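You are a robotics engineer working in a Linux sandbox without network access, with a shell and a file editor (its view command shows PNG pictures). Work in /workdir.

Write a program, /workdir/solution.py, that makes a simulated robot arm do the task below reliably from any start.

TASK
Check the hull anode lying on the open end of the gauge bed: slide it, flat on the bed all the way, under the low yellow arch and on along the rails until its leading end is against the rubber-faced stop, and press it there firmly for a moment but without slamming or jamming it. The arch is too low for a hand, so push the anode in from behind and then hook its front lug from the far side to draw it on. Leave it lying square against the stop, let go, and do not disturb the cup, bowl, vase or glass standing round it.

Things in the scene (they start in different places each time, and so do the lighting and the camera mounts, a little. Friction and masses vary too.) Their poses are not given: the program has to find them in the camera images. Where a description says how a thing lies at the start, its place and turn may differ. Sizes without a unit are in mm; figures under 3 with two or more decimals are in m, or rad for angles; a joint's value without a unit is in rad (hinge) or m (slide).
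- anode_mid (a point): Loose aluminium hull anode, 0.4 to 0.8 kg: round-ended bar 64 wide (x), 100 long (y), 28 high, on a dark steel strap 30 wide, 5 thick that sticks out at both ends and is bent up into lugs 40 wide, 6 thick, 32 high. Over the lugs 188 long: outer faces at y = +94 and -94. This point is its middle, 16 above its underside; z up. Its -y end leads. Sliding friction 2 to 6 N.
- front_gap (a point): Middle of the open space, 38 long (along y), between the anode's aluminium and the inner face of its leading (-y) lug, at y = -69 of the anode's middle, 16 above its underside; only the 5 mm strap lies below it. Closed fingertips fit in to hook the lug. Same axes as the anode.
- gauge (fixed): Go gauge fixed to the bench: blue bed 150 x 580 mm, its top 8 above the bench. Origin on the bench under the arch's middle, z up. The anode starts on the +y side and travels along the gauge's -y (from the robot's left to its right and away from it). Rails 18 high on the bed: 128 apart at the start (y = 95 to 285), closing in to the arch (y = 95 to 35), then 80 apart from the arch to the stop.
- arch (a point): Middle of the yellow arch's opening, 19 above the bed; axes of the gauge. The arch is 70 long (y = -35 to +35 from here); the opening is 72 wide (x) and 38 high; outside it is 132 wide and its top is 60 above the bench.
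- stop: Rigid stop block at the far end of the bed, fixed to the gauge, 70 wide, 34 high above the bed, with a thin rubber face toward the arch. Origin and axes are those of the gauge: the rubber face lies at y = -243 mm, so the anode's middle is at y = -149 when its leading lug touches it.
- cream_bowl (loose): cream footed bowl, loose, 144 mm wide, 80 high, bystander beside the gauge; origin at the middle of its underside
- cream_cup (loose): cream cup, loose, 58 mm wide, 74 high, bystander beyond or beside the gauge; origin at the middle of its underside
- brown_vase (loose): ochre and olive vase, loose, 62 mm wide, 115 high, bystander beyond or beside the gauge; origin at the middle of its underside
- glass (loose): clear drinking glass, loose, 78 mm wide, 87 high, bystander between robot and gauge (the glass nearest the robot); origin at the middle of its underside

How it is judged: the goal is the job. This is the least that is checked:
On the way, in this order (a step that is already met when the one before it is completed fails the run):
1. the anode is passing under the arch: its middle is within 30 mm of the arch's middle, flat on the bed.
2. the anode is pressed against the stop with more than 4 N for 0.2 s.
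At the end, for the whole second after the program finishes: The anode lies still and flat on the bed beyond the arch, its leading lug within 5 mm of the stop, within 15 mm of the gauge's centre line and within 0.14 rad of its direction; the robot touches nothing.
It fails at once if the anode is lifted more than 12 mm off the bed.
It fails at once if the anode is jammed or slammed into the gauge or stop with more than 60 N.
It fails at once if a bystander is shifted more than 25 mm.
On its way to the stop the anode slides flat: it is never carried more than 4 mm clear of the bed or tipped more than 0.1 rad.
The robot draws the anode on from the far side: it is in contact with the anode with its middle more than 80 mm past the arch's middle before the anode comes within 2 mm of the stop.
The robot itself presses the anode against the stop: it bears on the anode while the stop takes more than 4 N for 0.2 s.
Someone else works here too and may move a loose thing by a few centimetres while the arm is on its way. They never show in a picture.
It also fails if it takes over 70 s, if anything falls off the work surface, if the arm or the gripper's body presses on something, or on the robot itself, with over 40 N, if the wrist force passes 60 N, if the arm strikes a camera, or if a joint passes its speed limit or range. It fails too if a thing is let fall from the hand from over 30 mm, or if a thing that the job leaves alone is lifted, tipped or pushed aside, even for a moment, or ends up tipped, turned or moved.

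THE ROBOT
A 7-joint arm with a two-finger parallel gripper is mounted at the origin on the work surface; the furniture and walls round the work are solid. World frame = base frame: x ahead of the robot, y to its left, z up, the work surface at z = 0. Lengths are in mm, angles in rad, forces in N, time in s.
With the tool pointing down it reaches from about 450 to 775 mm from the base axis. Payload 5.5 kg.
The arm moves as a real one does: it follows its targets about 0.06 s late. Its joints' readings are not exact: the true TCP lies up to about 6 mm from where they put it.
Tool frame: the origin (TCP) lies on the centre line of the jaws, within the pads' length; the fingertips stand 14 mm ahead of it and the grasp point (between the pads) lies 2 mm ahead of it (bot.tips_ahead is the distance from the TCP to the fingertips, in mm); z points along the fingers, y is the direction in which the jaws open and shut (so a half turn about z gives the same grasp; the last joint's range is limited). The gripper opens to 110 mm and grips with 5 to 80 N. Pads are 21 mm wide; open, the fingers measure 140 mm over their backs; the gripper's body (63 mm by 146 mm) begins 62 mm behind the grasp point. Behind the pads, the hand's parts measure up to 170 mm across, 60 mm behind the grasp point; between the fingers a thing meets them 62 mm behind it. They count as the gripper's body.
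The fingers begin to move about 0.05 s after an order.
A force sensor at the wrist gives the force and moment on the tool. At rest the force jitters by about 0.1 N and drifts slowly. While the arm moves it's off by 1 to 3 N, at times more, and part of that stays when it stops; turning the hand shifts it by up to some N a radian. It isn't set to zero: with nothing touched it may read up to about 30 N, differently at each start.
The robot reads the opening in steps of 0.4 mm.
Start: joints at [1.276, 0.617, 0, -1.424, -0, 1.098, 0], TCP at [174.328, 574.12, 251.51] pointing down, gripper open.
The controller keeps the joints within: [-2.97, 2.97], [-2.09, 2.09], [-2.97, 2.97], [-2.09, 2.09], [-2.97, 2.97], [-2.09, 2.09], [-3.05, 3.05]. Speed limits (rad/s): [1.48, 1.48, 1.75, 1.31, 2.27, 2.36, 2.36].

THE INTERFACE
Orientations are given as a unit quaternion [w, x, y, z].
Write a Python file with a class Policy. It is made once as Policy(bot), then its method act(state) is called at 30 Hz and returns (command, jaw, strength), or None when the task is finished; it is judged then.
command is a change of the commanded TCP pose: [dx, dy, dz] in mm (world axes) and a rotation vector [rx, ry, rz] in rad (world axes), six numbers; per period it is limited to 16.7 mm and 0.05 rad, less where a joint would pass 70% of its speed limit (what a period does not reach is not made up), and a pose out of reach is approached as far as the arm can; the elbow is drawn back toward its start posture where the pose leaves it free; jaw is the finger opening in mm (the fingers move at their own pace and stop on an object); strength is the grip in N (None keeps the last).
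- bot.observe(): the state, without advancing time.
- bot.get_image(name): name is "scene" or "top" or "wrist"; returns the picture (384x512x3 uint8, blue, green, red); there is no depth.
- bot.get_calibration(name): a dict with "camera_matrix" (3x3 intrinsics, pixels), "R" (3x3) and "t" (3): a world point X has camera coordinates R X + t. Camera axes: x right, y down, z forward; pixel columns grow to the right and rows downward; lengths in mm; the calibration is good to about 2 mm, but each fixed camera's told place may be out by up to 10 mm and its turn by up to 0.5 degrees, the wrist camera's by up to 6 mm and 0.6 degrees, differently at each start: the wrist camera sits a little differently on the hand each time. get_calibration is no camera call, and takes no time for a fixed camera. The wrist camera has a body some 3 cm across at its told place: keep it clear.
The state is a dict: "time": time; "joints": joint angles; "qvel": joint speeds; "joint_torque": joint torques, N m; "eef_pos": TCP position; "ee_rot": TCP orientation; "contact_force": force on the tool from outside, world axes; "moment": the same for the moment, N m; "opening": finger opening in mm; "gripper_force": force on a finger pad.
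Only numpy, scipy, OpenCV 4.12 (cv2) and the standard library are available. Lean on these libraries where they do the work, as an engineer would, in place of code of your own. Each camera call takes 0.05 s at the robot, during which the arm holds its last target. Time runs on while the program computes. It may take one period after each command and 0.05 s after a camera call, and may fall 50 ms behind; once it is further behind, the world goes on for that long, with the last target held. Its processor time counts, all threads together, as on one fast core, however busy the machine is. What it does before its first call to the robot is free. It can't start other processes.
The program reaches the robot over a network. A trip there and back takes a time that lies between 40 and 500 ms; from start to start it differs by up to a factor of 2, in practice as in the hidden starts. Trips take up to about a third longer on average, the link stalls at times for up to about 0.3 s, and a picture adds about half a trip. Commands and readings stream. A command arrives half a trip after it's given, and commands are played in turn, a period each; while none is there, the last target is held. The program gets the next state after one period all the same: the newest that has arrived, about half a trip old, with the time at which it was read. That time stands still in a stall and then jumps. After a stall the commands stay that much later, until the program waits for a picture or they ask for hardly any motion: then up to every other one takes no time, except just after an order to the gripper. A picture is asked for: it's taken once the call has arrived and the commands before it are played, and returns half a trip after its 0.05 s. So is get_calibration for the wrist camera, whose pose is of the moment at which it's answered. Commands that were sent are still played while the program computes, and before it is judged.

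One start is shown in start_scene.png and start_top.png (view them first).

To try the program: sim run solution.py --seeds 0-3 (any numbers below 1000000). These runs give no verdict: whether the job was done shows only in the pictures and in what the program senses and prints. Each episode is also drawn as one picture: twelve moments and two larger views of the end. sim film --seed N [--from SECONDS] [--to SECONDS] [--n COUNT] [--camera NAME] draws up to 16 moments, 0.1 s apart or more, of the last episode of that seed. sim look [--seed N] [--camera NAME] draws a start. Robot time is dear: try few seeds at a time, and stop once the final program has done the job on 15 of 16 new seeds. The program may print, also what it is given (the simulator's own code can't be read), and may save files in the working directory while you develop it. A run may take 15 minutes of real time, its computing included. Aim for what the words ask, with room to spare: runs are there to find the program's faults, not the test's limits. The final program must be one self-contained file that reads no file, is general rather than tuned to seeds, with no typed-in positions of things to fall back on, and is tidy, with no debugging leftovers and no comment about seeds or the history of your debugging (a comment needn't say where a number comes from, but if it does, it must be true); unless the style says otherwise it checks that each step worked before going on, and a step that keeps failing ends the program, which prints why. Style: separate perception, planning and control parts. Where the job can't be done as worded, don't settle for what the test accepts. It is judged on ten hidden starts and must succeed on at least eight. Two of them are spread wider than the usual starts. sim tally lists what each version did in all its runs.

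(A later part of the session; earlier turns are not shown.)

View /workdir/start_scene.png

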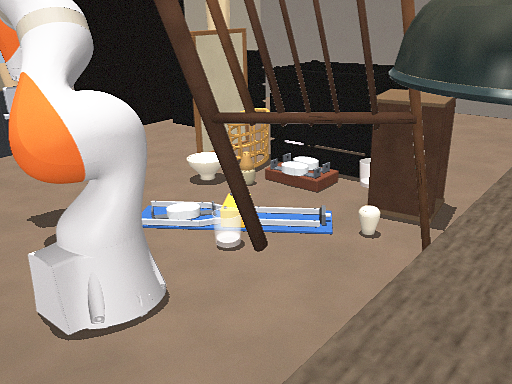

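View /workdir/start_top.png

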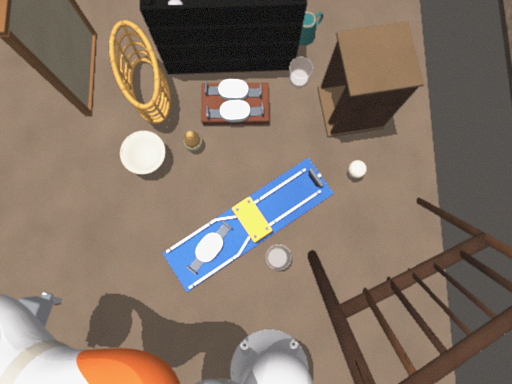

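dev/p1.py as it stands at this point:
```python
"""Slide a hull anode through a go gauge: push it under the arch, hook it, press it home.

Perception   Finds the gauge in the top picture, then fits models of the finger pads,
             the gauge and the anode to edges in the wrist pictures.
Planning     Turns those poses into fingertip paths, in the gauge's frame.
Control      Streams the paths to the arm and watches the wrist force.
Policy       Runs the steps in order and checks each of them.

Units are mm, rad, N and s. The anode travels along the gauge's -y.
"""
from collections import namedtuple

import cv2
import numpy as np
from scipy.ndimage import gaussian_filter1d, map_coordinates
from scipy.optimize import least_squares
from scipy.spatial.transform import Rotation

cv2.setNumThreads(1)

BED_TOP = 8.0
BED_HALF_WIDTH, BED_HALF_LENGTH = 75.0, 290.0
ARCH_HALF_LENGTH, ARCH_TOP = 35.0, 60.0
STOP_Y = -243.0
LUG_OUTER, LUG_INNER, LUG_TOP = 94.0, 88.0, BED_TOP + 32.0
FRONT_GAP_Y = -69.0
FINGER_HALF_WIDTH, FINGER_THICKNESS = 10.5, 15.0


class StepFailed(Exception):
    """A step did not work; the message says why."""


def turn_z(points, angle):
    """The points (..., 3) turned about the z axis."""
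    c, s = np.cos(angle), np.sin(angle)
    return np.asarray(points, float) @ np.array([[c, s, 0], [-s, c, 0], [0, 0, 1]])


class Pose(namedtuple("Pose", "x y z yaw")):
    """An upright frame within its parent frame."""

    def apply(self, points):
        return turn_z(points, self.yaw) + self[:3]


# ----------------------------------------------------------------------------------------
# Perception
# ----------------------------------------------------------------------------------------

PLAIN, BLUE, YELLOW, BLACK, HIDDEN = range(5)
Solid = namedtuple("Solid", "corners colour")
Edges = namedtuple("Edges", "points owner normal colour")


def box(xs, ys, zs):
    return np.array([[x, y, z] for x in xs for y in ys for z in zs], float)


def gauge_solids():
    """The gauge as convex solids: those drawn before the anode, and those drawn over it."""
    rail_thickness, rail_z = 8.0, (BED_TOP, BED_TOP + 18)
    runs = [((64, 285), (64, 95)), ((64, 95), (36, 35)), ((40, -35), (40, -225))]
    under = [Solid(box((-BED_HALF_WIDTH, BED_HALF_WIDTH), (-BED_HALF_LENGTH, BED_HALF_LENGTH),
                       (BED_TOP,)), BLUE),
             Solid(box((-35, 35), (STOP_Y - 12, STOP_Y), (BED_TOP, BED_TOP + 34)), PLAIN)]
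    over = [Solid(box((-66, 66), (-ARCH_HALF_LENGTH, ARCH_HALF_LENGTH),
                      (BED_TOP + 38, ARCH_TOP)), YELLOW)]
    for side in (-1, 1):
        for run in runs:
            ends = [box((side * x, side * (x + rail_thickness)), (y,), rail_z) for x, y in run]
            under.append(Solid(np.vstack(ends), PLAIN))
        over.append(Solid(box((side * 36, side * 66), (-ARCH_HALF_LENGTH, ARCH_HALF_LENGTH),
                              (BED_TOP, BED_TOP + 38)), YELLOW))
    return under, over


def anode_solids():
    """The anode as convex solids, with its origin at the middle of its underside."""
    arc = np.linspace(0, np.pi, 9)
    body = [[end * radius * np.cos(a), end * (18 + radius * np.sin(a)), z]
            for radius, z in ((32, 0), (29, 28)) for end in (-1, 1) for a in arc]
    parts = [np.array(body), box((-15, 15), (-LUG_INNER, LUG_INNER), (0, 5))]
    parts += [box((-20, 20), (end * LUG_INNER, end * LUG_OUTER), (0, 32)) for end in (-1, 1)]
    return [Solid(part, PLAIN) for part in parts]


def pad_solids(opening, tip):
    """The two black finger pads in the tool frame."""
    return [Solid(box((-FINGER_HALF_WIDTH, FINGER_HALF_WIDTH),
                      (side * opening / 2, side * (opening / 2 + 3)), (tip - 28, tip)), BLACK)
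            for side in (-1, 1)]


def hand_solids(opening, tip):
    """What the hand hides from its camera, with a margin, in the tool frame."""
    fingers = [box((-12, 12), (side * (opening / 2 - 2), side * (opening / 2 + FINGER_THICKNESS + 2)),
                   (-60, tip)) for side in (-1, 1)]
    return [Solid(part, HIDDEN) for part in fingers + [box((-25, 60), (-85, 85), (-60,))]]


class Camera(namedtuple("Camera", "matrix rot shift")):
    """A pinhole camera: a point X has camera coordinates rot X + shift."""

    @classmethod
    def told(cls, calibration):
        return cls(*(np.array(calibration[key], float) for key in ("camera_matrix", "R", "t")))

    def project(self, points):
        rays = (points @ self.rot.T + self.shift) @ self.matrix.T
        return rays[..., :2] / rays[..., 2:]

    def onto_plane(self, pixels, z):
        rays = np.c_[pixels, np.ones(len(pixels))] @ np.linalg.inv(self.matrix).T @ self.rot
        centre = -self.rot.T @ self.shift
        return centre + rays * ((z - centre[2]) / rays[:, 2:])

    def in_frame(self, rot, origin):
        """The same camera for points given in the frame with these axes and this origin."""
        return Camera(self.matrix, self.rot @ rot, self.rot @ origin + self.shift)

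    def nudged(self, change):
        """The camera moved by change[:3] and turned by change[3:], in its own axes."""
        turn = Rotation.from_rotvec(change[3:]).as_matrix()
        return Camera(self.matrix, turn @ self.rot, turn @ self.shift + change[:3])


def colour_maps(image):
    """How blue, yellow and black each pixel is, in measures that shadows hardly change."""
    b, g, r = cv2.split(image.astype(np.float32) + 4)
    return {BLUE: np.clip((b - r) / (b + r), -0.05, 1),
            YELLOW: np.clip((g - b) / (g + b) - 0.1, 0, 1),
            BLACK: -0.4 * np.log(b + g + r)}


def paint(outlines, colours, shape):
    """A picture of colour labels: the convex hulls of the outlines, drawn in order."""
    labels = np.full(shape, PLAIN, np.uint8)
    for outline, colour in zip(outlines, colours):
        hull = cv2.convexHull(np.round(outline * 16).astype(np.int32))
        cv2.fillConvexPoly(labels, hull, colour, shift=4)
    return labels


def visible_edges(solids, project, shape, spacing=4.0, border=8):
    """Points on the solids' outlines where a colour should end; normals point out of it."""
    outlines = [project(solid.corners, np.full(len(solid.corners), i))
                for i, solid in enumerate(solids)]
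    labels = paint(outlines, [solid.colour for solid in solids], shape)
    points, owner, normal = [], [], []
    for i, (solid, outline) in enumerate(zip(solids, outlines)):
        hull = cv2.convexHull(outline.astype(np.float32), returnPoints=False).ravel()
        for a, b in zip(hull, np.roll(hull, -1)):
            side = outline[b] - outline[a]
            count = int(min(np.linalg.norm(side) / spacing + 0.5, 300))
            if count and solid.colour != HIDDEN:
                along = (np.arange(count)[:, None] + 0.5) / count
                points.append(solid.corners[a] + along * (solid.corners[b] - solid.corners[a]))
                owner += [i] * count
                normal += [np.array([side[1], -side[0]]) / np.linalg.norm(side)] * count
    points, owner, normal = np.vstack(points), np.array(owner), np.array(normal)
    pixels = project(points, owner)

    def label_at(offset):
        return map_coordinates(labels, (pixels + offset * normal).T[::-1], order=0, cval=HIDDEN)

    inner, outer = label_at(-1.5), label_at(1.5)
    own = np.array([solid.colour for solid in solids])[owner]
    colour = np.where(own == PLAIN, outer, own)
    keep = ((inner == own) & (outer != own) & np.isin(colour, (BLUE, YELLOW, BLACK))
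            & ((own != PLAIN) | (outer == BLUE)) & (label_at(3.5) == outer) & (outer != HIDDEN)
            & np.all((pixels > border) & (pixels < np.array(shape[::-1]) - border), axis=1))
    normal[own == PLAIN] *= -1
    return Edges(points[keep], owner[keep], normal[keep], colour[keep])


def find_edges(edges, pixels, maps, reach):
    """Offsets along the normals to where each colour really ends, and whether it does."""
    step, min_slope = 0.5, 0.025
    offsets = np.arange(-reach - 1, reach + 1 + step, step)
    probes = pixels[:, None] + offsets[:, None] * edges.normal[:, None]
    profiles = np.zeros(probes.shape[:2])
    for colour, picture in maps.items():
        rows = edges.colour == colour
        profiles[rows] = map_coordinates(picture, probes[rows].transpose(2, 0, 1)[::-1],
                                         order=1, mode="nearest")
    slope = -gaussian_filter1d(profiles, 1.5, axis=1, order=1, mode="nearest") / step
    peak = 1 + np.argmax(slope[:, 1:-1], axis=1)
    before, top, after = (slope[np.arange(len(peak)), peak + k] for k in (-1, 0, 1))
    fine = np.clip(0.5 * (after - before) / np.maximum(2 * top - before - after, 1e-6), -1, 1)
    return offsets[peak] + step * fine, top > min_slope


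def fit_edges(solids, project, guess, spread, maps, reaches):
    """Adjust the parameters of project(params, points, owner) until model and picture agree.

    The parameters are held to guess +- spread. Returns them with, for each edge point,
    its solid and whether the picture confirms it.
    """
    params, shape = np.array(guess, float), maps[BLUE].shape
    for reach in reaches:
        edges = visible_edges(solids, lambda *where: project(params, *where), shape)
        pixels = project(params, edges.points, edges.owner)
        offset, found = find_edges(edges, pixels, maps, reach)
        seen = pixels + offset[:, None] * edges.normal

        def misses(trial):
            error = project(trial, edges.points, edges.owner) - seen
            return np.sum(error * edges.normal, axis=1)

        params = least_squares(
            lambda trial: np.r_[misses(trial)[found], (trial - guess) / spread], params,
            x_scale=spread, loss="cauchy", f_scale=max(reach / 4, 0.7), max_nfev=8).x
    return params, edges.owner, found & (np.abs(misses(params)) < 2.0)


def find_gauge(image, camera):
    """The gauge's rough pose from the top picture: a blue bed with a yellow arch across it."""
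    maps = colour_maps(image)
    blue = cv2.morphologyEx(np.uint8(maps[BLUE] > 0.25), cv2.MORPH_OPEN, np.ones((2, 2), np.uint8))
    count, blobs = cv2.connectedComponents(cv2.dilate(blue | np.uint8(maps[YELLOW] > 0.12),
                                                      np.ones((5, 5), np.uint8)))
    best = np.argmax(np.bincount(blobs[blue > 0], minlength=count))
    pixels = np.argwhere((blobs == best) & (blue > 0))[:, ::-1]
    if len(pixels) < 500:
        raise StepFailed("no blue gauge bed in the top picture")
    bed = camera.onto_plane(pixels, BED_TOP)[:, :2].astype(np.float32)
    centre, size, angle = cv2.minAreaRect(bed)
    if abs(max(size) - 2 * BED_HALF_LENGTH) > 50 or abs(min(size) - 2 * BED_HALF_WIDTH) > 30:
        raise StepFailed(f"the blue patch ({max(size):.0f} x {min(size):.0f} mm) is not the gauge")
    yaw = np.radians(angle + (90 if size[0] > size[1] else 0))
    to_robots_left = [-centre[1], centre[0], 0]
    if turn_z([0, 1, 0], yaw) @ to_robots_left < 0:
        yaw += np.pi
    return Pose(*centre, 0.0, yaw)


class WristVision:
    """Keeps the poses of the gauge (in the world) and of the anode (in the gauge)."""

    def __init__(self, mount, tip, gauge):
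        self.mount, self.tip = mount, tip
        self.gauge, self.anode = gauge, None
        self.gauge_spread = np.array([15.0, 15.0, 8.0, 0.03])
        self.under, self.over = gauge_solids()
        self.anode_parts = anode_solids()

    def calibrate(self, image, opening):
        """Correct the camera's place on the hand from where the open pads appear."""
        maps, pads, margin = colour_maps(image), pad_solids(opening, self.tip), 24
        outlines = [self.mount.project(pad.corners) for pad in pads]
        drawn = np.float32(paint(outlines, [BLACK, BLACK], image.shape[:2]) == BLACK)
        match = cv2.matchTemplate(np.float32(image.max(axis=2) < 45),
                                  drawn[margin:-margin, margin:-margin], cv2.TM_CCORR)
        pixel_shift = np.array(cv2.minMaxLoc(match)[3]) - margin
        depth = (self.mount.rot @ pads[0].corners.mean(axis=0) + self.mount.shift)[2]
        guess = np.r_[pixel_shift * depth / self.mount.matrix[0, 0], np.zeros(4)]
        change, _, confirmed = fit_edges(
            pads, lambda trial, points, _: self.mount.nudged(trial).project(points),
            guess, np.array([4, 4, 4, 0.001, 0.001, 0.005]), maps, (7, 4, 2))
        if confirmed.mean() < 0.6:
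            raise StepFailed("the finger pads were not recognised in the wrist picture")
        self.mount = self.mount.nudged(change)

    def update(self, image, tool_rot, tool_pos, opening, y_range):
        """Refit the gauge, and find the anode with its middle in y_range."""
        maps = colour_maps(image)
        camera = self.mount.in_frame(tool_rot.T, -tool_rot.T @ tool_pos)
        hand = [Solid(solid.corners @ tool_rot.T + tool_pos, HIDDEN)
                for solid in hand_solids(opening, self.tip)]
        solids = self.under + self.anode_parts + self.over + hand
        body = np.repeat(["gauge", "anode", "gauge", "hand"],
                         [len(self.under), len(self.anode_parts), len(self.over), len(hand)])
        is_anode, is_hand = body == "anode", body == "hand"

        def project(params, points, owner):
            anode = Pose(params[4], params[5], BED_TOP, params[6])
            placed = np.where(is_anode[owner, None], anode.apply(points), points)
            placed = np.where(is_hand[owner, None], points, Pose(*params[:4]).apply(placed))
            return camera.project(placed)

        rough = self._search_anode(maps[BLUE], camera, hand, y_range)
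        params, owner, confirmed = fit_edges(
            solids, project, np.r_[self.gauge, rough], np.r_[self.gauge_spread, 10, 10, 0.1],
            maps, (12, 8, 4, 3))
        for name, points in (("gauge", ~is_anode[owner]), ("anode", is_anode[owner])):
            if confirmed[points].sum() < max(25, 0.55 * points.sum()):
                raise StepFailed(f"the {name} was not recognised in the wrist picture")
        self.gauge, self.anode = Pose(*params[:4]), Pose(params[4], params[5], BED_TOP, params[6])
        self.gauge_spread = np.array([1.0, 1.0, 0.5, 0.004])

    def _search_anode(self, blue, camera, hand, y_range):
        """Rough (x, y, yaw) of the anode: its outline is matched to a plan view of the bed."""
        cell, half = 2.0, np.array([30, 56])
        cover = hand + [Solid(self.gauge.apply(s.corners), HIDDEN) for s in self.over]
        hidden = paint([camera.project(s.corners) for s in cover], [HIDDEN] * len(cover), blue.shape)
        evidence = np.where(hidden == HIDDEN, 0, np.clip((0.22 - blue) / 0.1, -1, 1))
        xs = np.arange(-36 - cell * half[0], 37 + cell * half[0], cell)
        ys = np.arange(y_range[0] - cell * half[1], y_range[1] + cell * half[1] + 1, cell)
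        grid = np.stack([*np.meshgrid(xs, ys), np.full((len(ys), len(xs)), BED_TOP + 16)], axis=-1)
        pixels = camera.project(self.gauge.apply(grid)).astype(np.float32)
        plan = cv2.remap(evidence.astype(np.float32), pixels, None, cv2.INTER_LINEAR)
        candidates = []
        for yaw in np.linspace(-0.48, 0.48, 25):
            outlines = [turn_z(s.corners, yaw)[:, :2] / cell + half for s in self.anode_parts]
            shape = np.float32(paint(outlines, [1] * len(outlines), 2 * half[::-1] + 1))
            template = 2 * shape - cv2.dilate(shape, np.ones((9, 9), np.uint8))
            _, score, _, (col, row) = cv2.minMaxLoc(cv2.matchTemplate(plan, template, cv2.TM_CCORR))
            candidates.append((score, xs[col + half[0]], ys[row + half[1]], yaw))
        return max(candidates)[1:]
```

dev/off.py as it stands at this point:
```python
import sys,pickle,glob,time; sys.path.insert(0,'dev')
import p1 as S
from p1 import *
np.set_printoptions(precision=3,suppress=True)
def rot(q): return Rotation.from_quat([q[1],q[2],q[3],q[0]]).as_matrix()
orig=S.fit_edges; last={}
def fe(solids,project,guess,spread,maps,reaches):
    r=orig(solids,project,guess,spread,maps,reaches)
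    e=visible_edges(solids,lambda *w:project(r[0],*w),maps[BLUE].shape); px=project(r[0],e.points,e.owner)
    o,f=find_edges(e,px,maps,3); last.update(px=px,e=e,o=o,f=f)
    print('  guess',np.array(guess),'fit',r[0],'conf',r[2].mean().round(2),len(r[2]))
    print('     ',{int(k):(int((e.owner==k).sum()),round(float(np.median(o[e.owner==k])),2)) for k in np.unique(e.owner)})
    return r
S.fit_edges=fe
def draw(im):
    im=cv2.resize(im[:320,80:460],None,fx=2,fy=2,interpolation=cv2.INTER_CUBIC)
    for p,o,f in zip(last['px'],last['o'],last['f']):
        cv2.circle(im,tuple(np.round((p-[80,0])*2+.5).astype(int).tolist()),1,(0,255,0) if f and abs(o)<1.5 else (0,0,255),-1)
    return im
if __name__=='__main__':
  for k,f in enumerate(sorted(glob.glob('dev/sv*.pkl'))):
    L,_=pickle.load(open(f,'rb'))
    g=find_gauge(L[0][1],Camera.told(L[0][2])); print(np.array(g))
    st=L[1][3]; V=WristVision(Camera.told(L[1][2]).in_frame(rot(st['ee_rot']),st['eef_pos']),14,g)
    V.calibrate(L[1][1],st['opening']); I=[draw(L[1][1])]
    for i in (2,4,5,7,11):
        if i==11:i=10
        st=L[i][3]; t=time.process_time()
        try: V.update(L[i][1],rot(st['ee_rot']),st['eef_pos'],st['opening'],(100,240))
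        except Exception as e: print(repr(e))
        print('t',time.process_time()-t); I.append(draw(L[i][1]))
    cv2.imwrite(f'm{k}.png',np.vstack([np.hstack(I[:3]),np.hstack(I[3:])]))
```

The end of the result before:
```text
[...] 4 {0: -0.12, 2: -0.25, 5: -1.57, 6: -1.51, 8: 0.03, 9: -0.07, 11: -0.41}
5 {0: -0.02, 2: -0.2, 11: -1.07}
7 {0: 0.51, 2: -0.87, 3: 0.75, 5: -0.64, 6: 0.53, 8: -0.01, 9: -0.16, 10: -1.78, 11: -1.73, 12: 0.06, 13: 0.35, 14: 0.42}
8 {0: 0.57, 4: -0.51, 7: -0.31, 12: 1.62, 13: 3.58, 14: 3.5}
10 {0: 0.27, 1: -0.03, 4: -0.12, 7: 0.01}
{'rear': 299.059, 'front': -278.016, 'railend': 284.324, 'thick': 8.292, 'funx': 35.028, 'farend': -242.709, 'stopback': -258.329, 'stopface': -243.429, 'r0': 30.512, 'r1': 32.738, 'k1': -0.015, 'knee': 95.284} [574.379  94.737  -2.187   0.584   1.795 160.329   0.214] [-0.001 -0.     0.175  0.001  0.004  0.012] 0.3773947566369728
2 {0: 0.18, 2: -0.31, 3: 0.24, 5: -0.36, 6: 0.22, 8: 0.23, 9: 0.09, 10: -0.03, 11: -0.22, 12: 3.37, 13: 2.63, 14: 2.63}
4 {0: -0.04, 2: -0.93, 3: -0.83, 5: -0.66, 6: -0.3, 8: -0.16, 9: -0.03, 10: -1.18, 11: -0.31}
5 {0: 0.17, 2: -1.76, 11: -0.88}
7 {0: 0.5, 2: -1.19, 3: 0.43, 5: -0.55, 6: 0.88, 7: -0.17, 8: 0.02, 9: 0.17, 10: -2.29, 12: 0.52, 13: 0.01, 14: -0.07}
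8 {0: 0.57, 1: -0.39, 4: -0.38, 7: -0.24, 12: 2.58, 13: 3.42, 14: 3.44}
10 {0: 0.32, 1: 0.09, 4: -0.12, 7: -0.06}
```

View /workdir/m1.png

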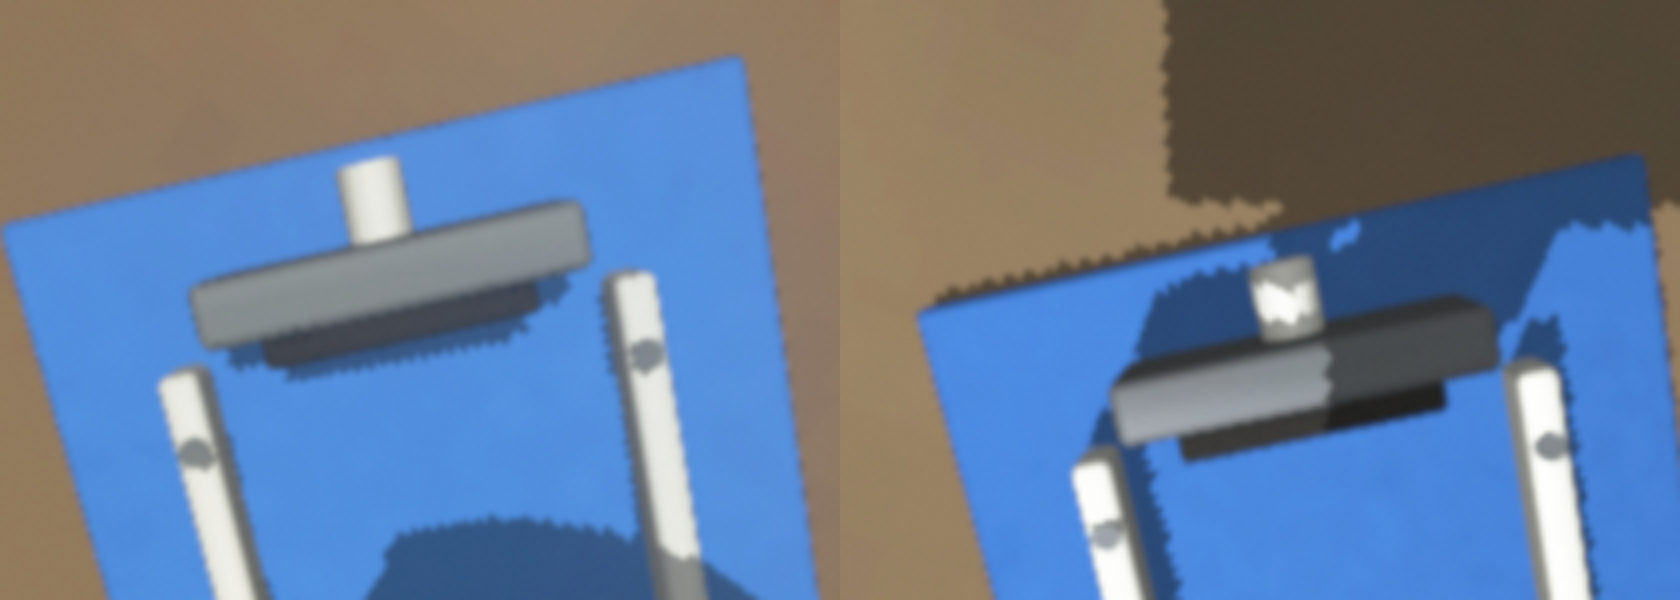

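```bash
cd /workdir; python3 - <<'E'
s=open('dev/p1.py').read()
s=s.replace("BED_HALF_WIDTH, BED_HALF_LENGTH = 75.0, 290.0","BED_WIDTH, BED_FAR_END, BED_OPEN_END = 150.0, -280.0, 300.0")
s=s.replace("((40, -35), (40, -225))","((40, -35), (40, STOP_Y))")
s=s.replace("""    under = [Solid(box((-BED_HALF_WIDTH, BED_HALF_WIDTH), (-BED_HALF_LENGTH, BED_HALF_LENGTH),
                       (BED_TOP,)), BLUE),
             Solid(box((-35, 35), (STOP_Y - 12, STOP_Y), (BED_TOP, BED_TOP + 34)), PLAIN)]""",
"""    under = [Solid(box((-BED_WIDTH / 2, BED_WIDTH / 2), (BED_FAR_END, BED_OPEN_END), (BED_TOP,)), BLUE),
             Solid(box((-25, 25), (STOP_Y - 6, STOP_Y), (BED_TOP + 2, BED_TOP + 32)), PLAIN),
             Solid(box((-35, 35), (STOP_Y - 16, STOP_Y - 6), (BED_TOP, BED_TOP + 34)), PLAIN)]""")
s=s.replace("""    body = [[end * radius * np.cos(a), end * (18 + radius * np.sin(a)), z]
            for radius, z in ((32, 0), (29, 28)) for end in (-1, 1) for a in arc]""","""    body = [[end * 32 * np.cos(a), end * (18 + 32 * np.sin(a)), z]
            for z in (0, 28) for end in (-1, 1) for a in arc]""")
s=s.replace("abs(max(size) - 2 * BED_HALF_LENGTH) > 50 or abs(min(size) - 2 * BED_HALF_WIDTH) > 30","abs(max(size) - (BED_OPEN_END - BED_FAR_END)) > 50 or abs(min(size) - BED_WIDTH) > 30")
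s=s.replace("    return Pose(*centre, 0.0, yaw)","    origin = Pose(*centre, 0.0, yaw).apply([0, -(BED_OPEN_END + BED_FAR_END) / 2, 0])\n    return Pose(*origin, yaw)")
s=s.replace("np.array([1.0, 1.0, 0.5, 0.004])","np.array([1.0, 1.0, 1.0, 0.005])")
open('dev/p1.py','w').write(s)
E
sed -i 's/for i in (2,4,5,7,11)/for i in (2,4,7,8,11)/' dev/off.py; python3 dev/off.py
```

View /workdir/m1.png

```text
[463.011 278.226   0.      0.833]
  guess [-3.675  1.378  0.     0.     0.     0.   ] fit [-4.917  2.749  3.176 -0.    -0.    -0.004] conf 1.0 83
      {0: (43, -0.41), 1: (40, -0.67)}
  guess [463.011 278.226   0.      0.833  -8.    144.      0.32 ] fit [469.791 266.594  -2.883   0.832  -2.888 156.072   0.323] conf 0.98 312
      {0: (50, -0.36), 3: (42, 0.53), 4: (24, -0.67), 6: (41, 0.68), 7: (26, -0.35), 9: (51, -0.63), 10: (31, 0.03), 11: (17, 0.29), 12: (17, 0.13), 13: (2, -1.77), 15: (12, -1.72)}
t 0.10149629300000007
  guess [469.791 266.594  -2.883   0.832  -4.    158.      0.32 ] fit [471.079 265.219   0.144   0.832  -2.912 158.012   0.323] conf 0.98 272
      {0: (26, -0.2), 3: (56, 0.15), 6: (58, 0.21), 7: (4, -2.54), 9: (74, 0.12), 10: (33, 0.31), 12: (22, 1.36)}
t 0.11036350300000008
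  guess [471.079 265.219   0.144   0.832  -4.    158.      0.32 ] fit [470.364 267.075  -3.976   0.838  -2.574 157.467   0.324] conf 0.98 340
      {0: (39, -0.06), 3: (36, 0.57), 4: (35, -1.53), 6: (28, 1.73), 7: (32, -0.26), 9: (36, -0.29), 10: (20, 0.07), 11: (22, 0.15), 12: (3, 1.49), 13: (68, -0.16), 14: (12, 0.06), 15: (11, -0.93)}
t 0.10874720000000004
  guess [470.364 267.075  -3.976   0.838   0.    102.     -0.04 ] fit [467.798 271.177  -3.019   0.832   0.    102.     -0.04 ] conf 0.98 397
      {0: (106, -0.39), 5: (121, 0.24), 8: (129, 0.2), 13: (12, -0.09), 14: (18, -0.85), 15: (11, -0.03)}
StepFailed('the anode was not recognised in the wrist picture')
t 0.1164039229999998
  guess [470.364 267.075  -3.976   0.838 -36.    100.      0.48 ] fit [469.698 270.29   -3.528   0.835 -36.    100.      0.48 ] conf 0.98 305
      {0: (119, -0.37), 1: (22, 0.85), 2: (41, -1.6), 5: (71, -0.12), 8: (53, -0.36)}
StepFailed('the anode was not recognised in the wrist picture')
t 0.11796592399999994
[581.927  94.477   0.      0.575]
  guess [0.    4.594 0.    0.    0.    0.   ] fit [ 0.112  4.399  5.301 -0.     0.     0.001] conf 0.88 84
      {0: (44, -0.78), 1: (40, -0.88)}
  guess [581.927  94.477   0.      0.575  -8.    166.      0.2  ] fit [571.598  91.58   -1.301   0.572   1.932 161.645   0.216] conf 0.98 341
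      {0: (44, -0.53), 3: (41, 0.17), 4: (27, -1.46), 6: (40, 0.13), 7: (27, -1.06), 9: (52, -0.77), 10: (31, -0.03), 11: (18, 0.31), 12: (16, 0.38), 13: (21, -0.88), 14: (12, -0.72), 15: (13, -1.18)}
t 0.09733169099999994
  guess [571.598  91.58   -1.301   0.572   2.    164.      0.24 ] fit [571.113  91.552  -1.065   0.57    2.259 161.305   0.219] conf 1.0 306
      {0: (33, -0.34), 3: (57, 0.35), 4: (1, -1.99), 6: (57, 0.48), 7: (17, -1.08), 9: (70, -0.45), 10: (39, 0.12), 11: (5, 0.8), 12: (24, 0.56)}
t 0.09893394300000002
  guess [571.113  91.552  -1.065   0.57    2.    162.      0.24 ] fit [572.353  94.338  -4.606   0.58    1.517 162.097   0.223] conf 1.0 382
      {0: (42, 0.14), 3: (31, 0.94), 4: (34, -0.49), 6: (24, 1.56), 7: (33, -0.64), 8: (11, -0.07), 9: (23, -0.13), 10: (18, -0.25), 11: (21, 0.21), 13: (123, -0.43), 14: (11, -0.09), 15: (10, -0.94)}
t 0.1032647489999996
  guess [572.353  94.338  -4.606   0.58  -24.    192.     -0.28 ] fit [573.913  95.603  -2.495   0.573 -24.    192.     -0.28 ] conf 0.93 415
      {0: (111, -0.65), 1: (13, 0.19), 2: (5, -0.27), 5: (125, 0.25), 8: (130, -0.06), 13: (7, -2.58), 14: (14, -3.2), 15: (10, -3.1)}
StepFailed('the anode was not recognised in the wrist picture')
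t 0.09925652800000018
  guess [572.353  94.338  -4.606   0.58  -36.    100.      0.48 ] fit [574.026  96.741  -3.546   0.575 -36.    100.      0.48 ] conf 0.99 271
      {0: (110, -0.35), 1: (21, 1.52), 2: (37, -0.87), 5: (59, -0.38), 8: (45, -0.71)}
StepFailed('the anode was not recognised in the wrist picture')
t 0.0901408589999999
```

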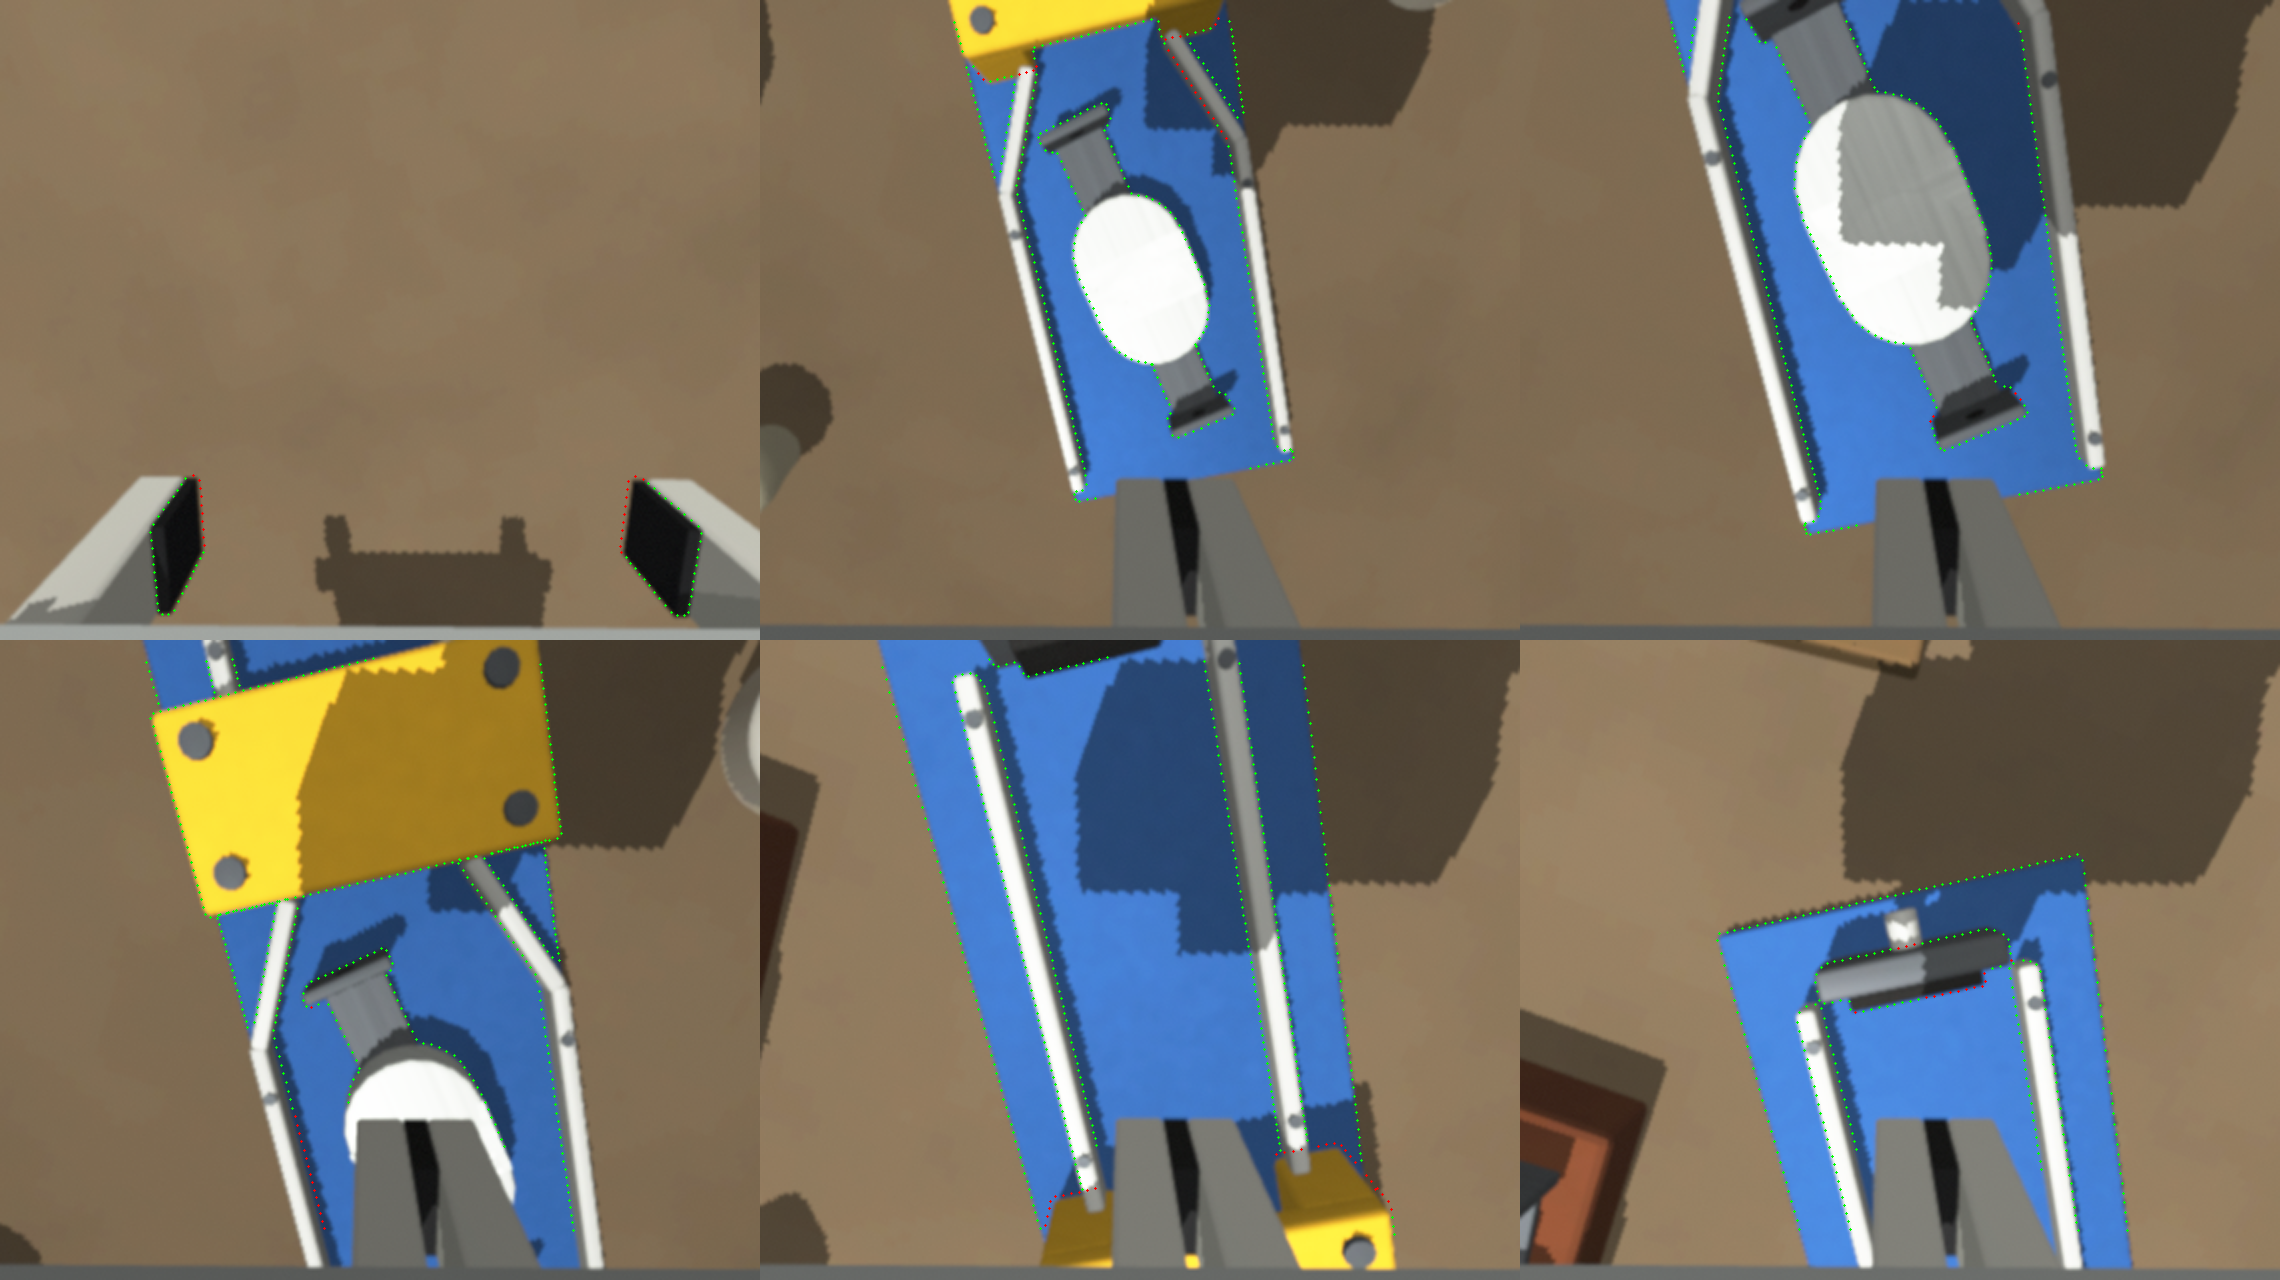

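```bash
cd /workdir; python3 - <<'E'
s=open('dev/p1.py').read()
s=s.replace("BLACK: -0.4 * np.log(b + g + r)}","BLACK: -(b + g + r) / 400}")
s=s.replace('''    def apply(self, points):
        return turn_z(points, self.yaw) + self[:3]
''','''    def apply(self, points):
        return turn_z(points, self.yaw) + self[:3]

    def to_parent(self, pose):
        return Pose(*self.apply(pose[:3]), self.yaw + pose[3])

    def from_parent(self, pose):
        return Pose(*turn_z(np.subtract(pose[:3], self[:3]), -self.yaw), wrap(pose[3] - self.yaw))
''')
s=s.replace('''def turn_z(''','''def wrap(angle):
    return (angle + np.pi) % (2 * np.pi) - np.pi


def turn_z(''',1)
s=s.replace('''opening, y_range):
        """Refit the gauge, and find the anode with its middle in y_range."""''','''opening, y_range=None, expected=None):
        """Refit the gauge and the anode, which is near `expected` or has its middle in y_range."""''')
s=s.replace('''        rough = self._search_anode(maps[BLUE], camera, hand, y_range)
''','''        if expected is None:
            rough = self._search_anode(maps[BLUE], camera, hand, y_range)
        else:
            rough = expected.x, expected.y, expected.yaw
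''')
s+='''

# ----------------------------------------------------------------------------------------
# Planning
#
# Hand poses are those of the closed fingertips in the gauge's frame. At yaw 0 the jaws lie
# across the bed, so their flat sides bear on a lug, and the camera is on the stop's side.
# ----------------------------------------------------------------------------------------

WORK_Z = BED_TOP + 17           # fingertips halfway between the strap and the lugs' tops
HOVER_Z = LUG_TOP + 18
CROSSING_Z = ARCH_TOP + 22
SURVEY = Pose(0.0, 195.0, 240.0, 0.0)
INSPECTION = Pose(0.0, -165.0, 100.0, 0.0)
PUSH_Y = LUG_OUTER + FINGER_HALF_WIDTH      # the fingers on the rear lug, in the anode's frame
HOOK_Y = -LUG_INNER + FINGER_HALF_WIDTH     # the fingers on the front lug, likewise
HANDOVER_Y = -20.0              # the anode's middle when pushing gives way to drawing
SEATED_Y = STOP_Y + LUG_OUTER


def behind_anode(anode, z):
    """A place clear behind the rear lug, square to it and inside the rails."""
    hand = anode.to_parent((0, PUSH_Y + 14, 0, 0))
    return hand._replace(x=np.clip(hand.x, -42, 42), z=z)


def can_push(anode, hand):
    """Whether the fingers are close behind the rear lug and face enough of it."""
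    place = anode.from_parent(hand)
    return abs(place.x) < 13 and -5 < place.y - PUSH_Y < 30


def push_path(anode, hand, length):
    """Hand poses that push the anode on by `length` and steer its nose onto the centre line.

    Pushed at its rear lug, the anode turns about a point a little ahead of its middle, and
    that point moves along its axis. The turn is limited so the fingers do not slip on the lug.
    """
    step, pivot_ahead, settling_length, max_curvature = 2.0, 25.0, 15.0, 0.009
    nose = LUG_OUTER - pivot_ahead
    side = anode.from_parent(hand).x
    contact = (side if abs(anode.from_parent(hand).y - PUSH_Y) < 4 else 0.0, PUSH_Y + pivot_ahead, 0, 0)
    pivot = anode.to_parent((0, -pivot_ahead, 0, 0))._replace(z=WORK_Z)
    path = []
    for _ in range(max(1, round(length / step))):
        nose_x = pivot.x + nose * np.sin(pivot.yaw)
        curvature = -(nose_x / settling_length + np.sin(pivot.yaw)) / (nose * np.cos(pivot.yaw))
        turn = step * np.clip(curvature, -max_curvature, max_curvature)
        pivot = pivot.to_parent((0, -step, 0, turn))
        path.append(pivot.to_parent(contact))
    return path


def over_gap(anode, z):
    """The middle of the space between the anode's aluminium and its front lug."""
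    return anode.to_parent((0, FRONT_GAP_Y, 0, 0))._replace(z=z)


def can_hook(anode):
    """Whether the front gap has come out of the arch far enough for the fingers."""
    return over_gap(anode, 0).y < -ARCH_HALF_LENGTH - FINGER_HALF_WIDTH - 15


def draw_path(hand, short_of_stop):
    """Hand poses that draw the anode onto the centre line and along it, toward the stop."""
    end = Pose(0.0, SEATED_Y + HOOK_Y + short_of_stop, WORK_Z, 0.0)
    if hand.y <= end.y:
        return [hand]
    return [end._replace(y=(hand.y + end.y) / 2), end]


def is_seated(anode):
    return anode.y - SEATED_Y < 3 and abs(anode.x) < 10 and abs(anode.yaw) < 0.09


# ----------------------------------------------------------------------------------------
# Control
# ----------------------------------------------------------------------------------------

PERIOD = 1 / 30


class Arm:
    """Moves the fingertips, tool pointing down. Motions are generators of one command a period."""

    TURN_RADIUS = 200.0     # mm of path that one radian of turn counts as
    RAMP_TIME = 0.35

    def __init__(self, state, tip):
        self.state, self.tip = state, tip
        self.target = self.pose()
        self.jaw = 110.0

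    def rotation(self):
        return Rotation.from_quat(np.roll(self.state["ee_rot"], -1)).as_matrix()

    def pose(self):
        """The fingertips' pose as last reported."""
        rot = self.rotation()
        return Pose(*(self.state["eef_pos"] + self.tip * rot[:, 2]), np.arctan2(-rot[0, 0], rot[1, 0]))

    def force(self):
        return np.array(self.state["contact_force"])

    def step_to(self, pose):
        change = np.subtract(pose, self.target)
        self.target = Pose(*pose)
        return np.r_[change[:3], 0, 0, wrap(change[3])]

    def hold(self, seconds):
        """Stay put; returns the mean force meanwhile."""
        forces = []
        for _ in range(round(seconds / PERIOD)):
            yield np.zeros(6)
            forces.append(self.force())
        return np.mean(forces, axis=0)

    def arrived(self):
        error = np.linalg.norm(np.subtract(self.pose()[:3], self.target[:3]))
        return error < 1.5 and np.abs(self.state["qvel"]).max() < 0.01

    def settle(self):
        """Wait for the readings to show the arm at rest on its target."""
        deadline = self.state["time"] + 2.0
        while not self.arrived():
            if self.state["time"] > deadline:
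                self.target = self.pose()
                raise StepFailed("the arm did not reach its target")
            yield np.zeros(6)

    def follow(self, path, speed, force_limit=None):
        """Move along the poses. With a force limit, returns False if it was passed on the way."""
        knots = np.array([self.target, *path], float)
        knots[:, 3] = np.unwrap(knots[:, 3])
        lengths = np.linalg.norm(np.diff(knots, axis=0) * [1, 1, 1, self.TURN_RADIUS], axis=1)
        along = np.r_[0, np.cumsum(lengths)]
        pace = np.convolve(np.ones(int(along[-1] / speed / PERIOD) + 1),
                           np.ones(round(self.RAMP_TIME / PERIOD)))
        idle_force = self.force()
        for distance in along[-1] * np.cumsum(pace) / pace.sum():
            yield self.step_to([np.interp(distance, along, column) for column in knots.T])
            if force_limit and np.linalg.norm(self.force() - idle_force) > force_limit:
                yield from self._take_back()
                return False
        return True

    def _take_back(self):
        """Undo the commands still under way: return to where the arm was last reported."""
        for pose in np.linspace(self.target, self.pose()._replace(yaw=self.target.yaw), 4)[1:]:
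            yield self.step_to(pose)

    def press(self, direction, force, travel):
        idle_force = yield from self.hold(0.2)
        start = np.array(self.target)
        for distance in np.arange(0, travel, 1.0 * PERIOD):
            yield self.step_to(start + distance * np.r_[direction, 0])
            if (idle_force - self.force()) @ direction > force:
                yield from self.hold(1.0)
                return True
        return False


# ----------------------------------------------------------------------------------------
# The job
# ----------------------------------------------------------------------------------------

FREE_SPEED, NEAR_SPEED, PUSH_SPEED, LOWER_SPEED = 260.0, 120.0, 30.0, 25.0
TOUCH_FORCE, JAM_FORCE, PRESS_FORCE = 8.0, 18.0, 14.0
ENTRY_RANGE, EXIT_RANGE = (-40.0, 260.0), (SEATED_Y - 6, 40.0)
ATTEMPTS = 3


class Policy:
    def __init__(self, bot):
        self.bot = bot
        self.arm = self.vision = None
        self.job = self.run()

    def act(self, state):
        if self.arm is None:
            self.arm = Arm(state, self.bot.tips_ahead)
        self.arm.state = state
        try:
            return next(self.job), self.arm.jaw, 30.0
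        except StopIteration:
            return None

    def run(self):
        try:
            yield from self.survey()
            yield from self.attempt("pushing the anode under the arch", self.push_in)
            yield from self.attempt("drawing the anode to the stop", self.draw_home)
            anode = self.vision.anode
            print(f"Done: {anode.y - SEATED_Y:.1f} mm from the stop, {anode.x:.1f} mm off centre, "
                  f"turned {anode.yaw:.3f} rad.")
        except StepFailed as failure:
            print(f"Giving up: {failure}")

    def attempt(self, name, step):
        """Run a step, withdrawing the hand and trying again if it fails."""
        for _ in range(ATTEMPTS):
            try:
                return (yield from step())
            except StepFailed as failure:
                print(f"Trouble {name}: {failure}")
                yield from self.lift_out()
        raise StepFailed(f"{name} failed {ATTEMPTS} times")

    def survey(self):
        """Find the gauge, go above its open end, calibrate the wrist camera, find the anode."""
        arm = self.arm
        mount = Camera.told(self.bot.get_calibration("wrist")).in_frame(
            arm.rotation(), arm.state["eef_pos"])
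        gauge = find_gauge(self.bot.get_image("top"), Camera.told(self.bot.get_calibration("top")))
        self.vision = WristVision(mount, arm.tip, gauge)
        yield from self.move([SURVEY], FREE_SPEED)
        image = yield from self.picture()
        self.vision.calibrate(image, arm.state["opening"])
        self.locate(image, y_range=ENTRY_RANGE)
        arm.jaw = 0.0

    def push_in(self):
        """Get behind the anode and push it, a stretch at a time, until it can be hooked."""
        yield from self.line_up(lambda anode: behind_anode(anode, HOVER_Z), ENTRY_RANGE)
        yield from self.lower()
        yield from self.look(y_range=ENTRY_RANGE)
        for stretch in (45, 55, 100, 100):
            anode = self.vision.anode
            if not can_push(anode, self.hand()):
                raise StepFailed("the fingers are not behind the rear lug")
            path = push_path(anode, self.hand(), min(stretch, anode.y - HANDOVER_Y))
            if not (yield from self.move(path, PUSH_SPEED, JAM_FORCE)):
                raise StepFailed("the anode jammed")
            yield from self.look(y_range=ENTRY_RANGE)
            if can_hook(self.vision.anode):
                return (yield from self.lift_out())
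        raise StepFailed("the anode did not get through the arch")

    def draw_home(self):
        """Hook the front lug, draw the anode to the stop, press it there, let go and check."""
        yield from self.line_up(lambda anode: over_gap(anode, CROSSING_Z), EXIT_RANGE)
        if not can_hook(self.vision.anode):
            raise StepFailed("the front gap is too near the arch")
        yield from self.lower()
        yield from self.arm.settle()
        if not (yield from self.move(draw_path(self.hand(), 8), PUSH_SPEED, JAM_FORCE)):
            raise StepFailed("the anode jammed")
        yield from self.look(expected=self.hand().to_parent((0, -HOOK_Y, 0, 0)))
        yield from self.move(draw_path(self.hand(), 2), 10, JAM_FORCE)
        yield from self.arm.settle()
        forward = turn_z([0, -1, 0], self.vision.gauge.yaw)
        if not (yield from self.arm.press(forward, PRESS_FORCE, 10)):
            raise StepFailed("the stop was not felt")
        yield from self.lift_out()
        yield from self.move([INSPECTION], NEAR_SPEED)
        yield from self.look(y_range=EXIT_RANGE)
        if not is_seated(self.vision.anode):
            raise StepFailed("the anode is not lying square against the stop")

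    def line_up(self, place_for, y_range):
        """Hover at place_for(anode) until a fresh picture shows that the anode is still there."""
        for _ in range(ATTEMPTS):
            yield from self.move([place_for(self.vision.anode)], NEAR_SPEED)
            yield from self.look(y_range=y_range)
            place = place_for(self.vision.anode)
            if np.linalg.norm(np.subtract(place[:2], self.hand()[:2])) < 8:
                return (yield from self.move([place], NEAR_SPEED))
        raise StepFailed("the anode keeps moving")

    def lower(self):
        """Bring the fingertips down beside a lug; they should meet nothing."""
        yield from self.move([self.hand()._replace(z=LUG_TOP + 8)], NEAR_SPEED / 2, TOUCH_FORCE)
        if not (yield from self.move([self.hand()._replace(z=WORK_Z)], LOWER_SPEED, TOUCH_FORCE)):
            raise StepFailed("the fingertips met something on the way down")

    def lift_out(self):
        """Ease off the lug, so as not to lift the anode, and rise above the arch."""
        if self.hand().z < LUG_TOP:
            yield from self.move([self.hand().to_parent((0, 6, 0, 0))], PUSH_SPEED)
        if self.hand().z < CROSSING_Z:
            yield from self.move([self.hand()._replace(z=CROSSING_Z)], NEAR_SPEED)

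    def hand(self):
        return self.vision.gauge.from_parent(self.arm.target)

    def move(self, path, speed, force_limit=None):
        return self.arm.follow([self.vision.gauge.to_parent(pose) for pose in path], speed, force_limit)

    def picture(self):
        """A wrist picture taken at rest, with the arm's readings up to date."""
        yield from self.arm.hold(0.2)
        image = self.bot.get_image("wrist")
        self.arm.state = self.bot.observe()
        yield from self.arm.settle()
        return image

    def locate(self, image, **where):
        state = self.arm.state
        self.vision.update(image, self.arm.rotation(), state["eef_pos"], state["opening"], **where)

    def look(self, **where):
        self.locate((yield from self.picture()), **where)
'''
open('solution.py','w').write(s)
E
cat > dev/tail.py <<'E'

import pickle, time as _t
_P=Policy; _fe=fit_edges; _LAST={}
def fit_edges(solids,project,guess,spread,maps,reaches):
    r=_fe(solids,project,guess,spread,maps,reaches); _LAST['c']=(round(float(r[2].mean()),2),len(r[2]),np.round(guess[4:],2).tolist()); return r
class Policy(_P):
    def __init__(s,bot): super().__init__(bot); s.rows=[]; s.pics=[]
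    def act(s,st):
        r=super().act(st)
        if s.vision: s.rows.append((st['time'],*s.hand(),*s.vision.gauge.from_parent(s.arm.pose()),*turn_z(st['contact_force'],-s.vision.gauge.yaw),np.abs(st['qvel']).max()))
        if r is None:
            n=f'/workdir/dev/log_{int(_t.time()*10)%10000000}.pkl'; print(n); pickle.dump((np.array(s.rows),s.pics,s.vision.mount[:]),open(n,'wb'))
        return r
    def locate(s,image,**w):
        s.pics.append((image,s.arm.state,tuple(s.vision.gauge),{k:tuple(v) for k,v in w.items()}))
        try: super().locate(image,**w)
        finally:
            f=lambda p:'(%.1f %.1f %.1f %.3f)'%tuple(p) if p else None
            print('%.1f'%s.arm.state['time'],'G',f(s.vision.gauge),'A',f(s.vision.anode),'H in A',s.vision.anode and f(s.vision.anode.from_parent(s.hand())),_LAST['c'])
E
cat > dev/touch.py <<'E'
    def lower(s):
        yield from super().lower()
        if s.hand().y>0:
            yield from s.move([s.hand()._replace(z=14)],20); yield from s.arm.settle()
            yield from s.arm.press(np.array([0,0,-1.]),5,16); print('touch',s.hand())
            yield from s.move([s.hand()._replace(z=WORK_Z)],30)
E
cat solution.py dev/tail.py dev/touch.py > dev/try.py; sim run dev/try.py --seeds 1-2
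```

```text
seed 1: ran (61.71 s, 0.78 s of it while the program computed)
  peaks (forces smoothed over 0.04 s; joint_speed as a share of its limit): {'wrist_N': 10.31, 'joint_speed': 0.36}
  printed:
    2.6 G (470.4 266.2 -2.2 0.833) A (-2.8 157.1 8.0 0.323) H in A (22.7 46.6 234.2 -0.323) (0.98, 358, [-8.0, 146.0, 0.32])
    5.0 G (471.3 264.7 -0.0 0.832) A (-2.4 157.3 8.0 0.326) H in A (0.7 120.0 47.8 -0.002) (0.97, 295, [-4.0, 160.0, 0.32])
    touch Pose(x=np.float64(-40.338543887672216), y=np.float64(269.55887055168364), z=np.float64(5.3), yaw=np.float64(0.3262197526668036))
    19.3 G (471.3 264.5 0.1 0.832) A (-2.2 157.2 8.0 0.328) H in A (0.0 118.8 16.9 -0.001) (0.92, 334, [-4.0, 162.0, 0.32])
    23.9 G (471.8 265.0 0.3 0.834) A (11.9 114.1 8.0 -0.061) H in A (1.8 105.6 16.7 -0.007) (0.96, 288, [10.0, 116.0, -0.12])
    26.6 G (467.4 269.0 0.1 0.833) A (5.7 51.2 8.0 -0.088) H in A (1.6 105.8 17.3 0.014) (0.81, 350, [4.0, 60.0, -0.12])
    29.9 G (467.4 269.0 0.1 0.833) A (5.7 51.2 8.0 -0.088) H in A (-4.2 32.4 17.0 0.074) (0.83, 387, [0.0, 130.0, 0.04])
    Trouble pushing the anode under the arch: the anode was not recognised in the wrist picture
    32.6 G (467.3 269.3 0.3 0.834) A (1.3 -22.0 8.0 -0.011) H in A (12.9 191.1 49.8 -0.078) (0.84, 277, [22.0, -16.0, 0.24])
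    33.9 G (469.7 267.6 -4.3 0.834) A (0.8 -18.1 8.0 -0.015) H in A (-0.3 117.6 54.5 0.003) (0.9, 398, [-8.0, -18.0, -0.12])
    touch Pose(x=np.float64(2.511951582114458), y=np.float64(100.35629486575829), z=np.float64(9.299999999999999), yaw=np.float64(-0.014678082770655632))
    44.0 G (469.8 267.3 -3.8 0.834) A (0.5 -18.1 8.0 -0.019) H in A (-0.1 118.7 16.6 0.005) (0.91, 452, [2.0, -14.0, 0.0])
    45.3 G (469.8 267.3 -3.8 0.834) A (0.5 -18.1 8.0 -0.019) H in A (-0.4 102.5 17.0 0.003) (0.83, 386, [-6.0, 134.0, 0.12])
    Trouble pushing the anode under the arch: the anode was not recognised in the wrist picture
    47.5 G (469.7 267.5 -4.2 0.834) A (0.4 -20.6 8.0 -0.017) H in A (0.1 120.8 50.4 -0.002) (0.91, 405, [2.0, -18.0, 0.0])
    touch Pose(x=np.float64(2.463802763320726), y=np.float64(97.85218423002408), z=np.float64(9.233333333333334), yaw=np.float64(-0.017237749494465326))
    57.7 G (469.8 267.3 -3.8 0.833) A (0.4 -20.5 8.0 -0.019) H in A (-0.0 118.6 16.6 0.002) (0.9, 423, [2.0, -16.0, 0.0])
    59.0 G (469.8 267.3 -3.8 0.833) A (0.4 -20.5 8.0 -0.019) H in A (-0.4 102.5 17.0 0.003) (0.87, 361, [-4.0, 130.0, 0.08])
    Trouble pushing the anode under the arch: the anode was not recognised in the wrist picture
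    Giving up: pushing the anode under the arch failed 3 times
    /workdir/dev/log_2149217.pkl
seed 2: ran (57.98 s, 0.49 s of it while the program computed)
  peaks (forces smoothed over 0.04 s; joint_speed as a share of its limit): {'wrist_N': 11.1, 'joint_speed': 0.24}
  printed:
    3.3 G (572.2 92.0 -1.8 0.575) A (2.0 161.7 8.0 0.215) H in A (13.7 27.4 233.8 -0.215) (0.98, 353, [-8.0, 166.0, 0.2])
    5.8 G (573.0 91.0 -0.0 0.574) A (2.4 162.1 8.0 0.221) H in A (-0.2 119.5 48.2 -0.004) (0.95, 305, [2.0, 164.0, 0.24])
    touch Pose(x=np.float64(-23.485618040478563), y=np.float64(277.7703815024708), z=np.float64(5.1000000000000005), yaw=np.float64(0.22059965743574095))
    21.2 G (573.0 91.0 -0.0 0.574) A (2.4 162.1 8.0 0.221) H in A (-0.0 118.5 17.0 0.000) (0.94, 86, [2.0, 166.0, 0.24])
    Trouble pushing the anode under the arch: the anode was not recognised in the wrist picture
    23.5 G (573.1 91.3 0.1 0.574) A (2.4 162.2 8.0 0.220) H in A (-0.2 118.3 49.9 0.000) (0.96, 304, [2.0, 166.0, 0.24])
    touch Pose(x=np.float64(-23.481544861141664), y=np.float64(277.84796558510516), z=np.float64(4.966666666666666), yaw=np.float64(0.22026581010046042))
    38.2 G (573.1 91.3 0.1 0.574) A (2.4 162.2 8.0 0.220) H in A (0.0 118.5 17.0 0.000) (0.95, 85, [2.0, 166.0, 0.24])
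    Trouble pushing the anode under the arch: the anode was not recognised in the wrist picture
    40.5 G (573.1 91.3 0.1 0.575) A (2.4 162.2 8.0 0.220) H in A (-0.0 118.6 50.0 0.000) (0.96, 304, [2.0, 166.0, 0.24])
    touch Pose(x=np.float64(-23.429495792580493), y=np.float64(277.79762141929655), z=np.float64(4.966666666666668), yaw=np.float64(0.21996149871019233))
    55.2 G (573.1 91.3 0.1 0.575) A (2.4 162.2 8.0 0.220) H in A (0.0 118.5 17.0 0.000) (0.94, 86, [2.0, 166.0, 0.24])
    Trouble pushing the anode under the arch: the anode was not recognised in the wrist picture
    Giving up: pushing the anode under the arch failed 3 times
    /workdir/dev/log_2149142.pkl
seed 1 drawn, picture: /workdir/pics/film_4_1.png
seed 2 drawn, picture: /workdir/pics/film_4_2.png
2 run
```

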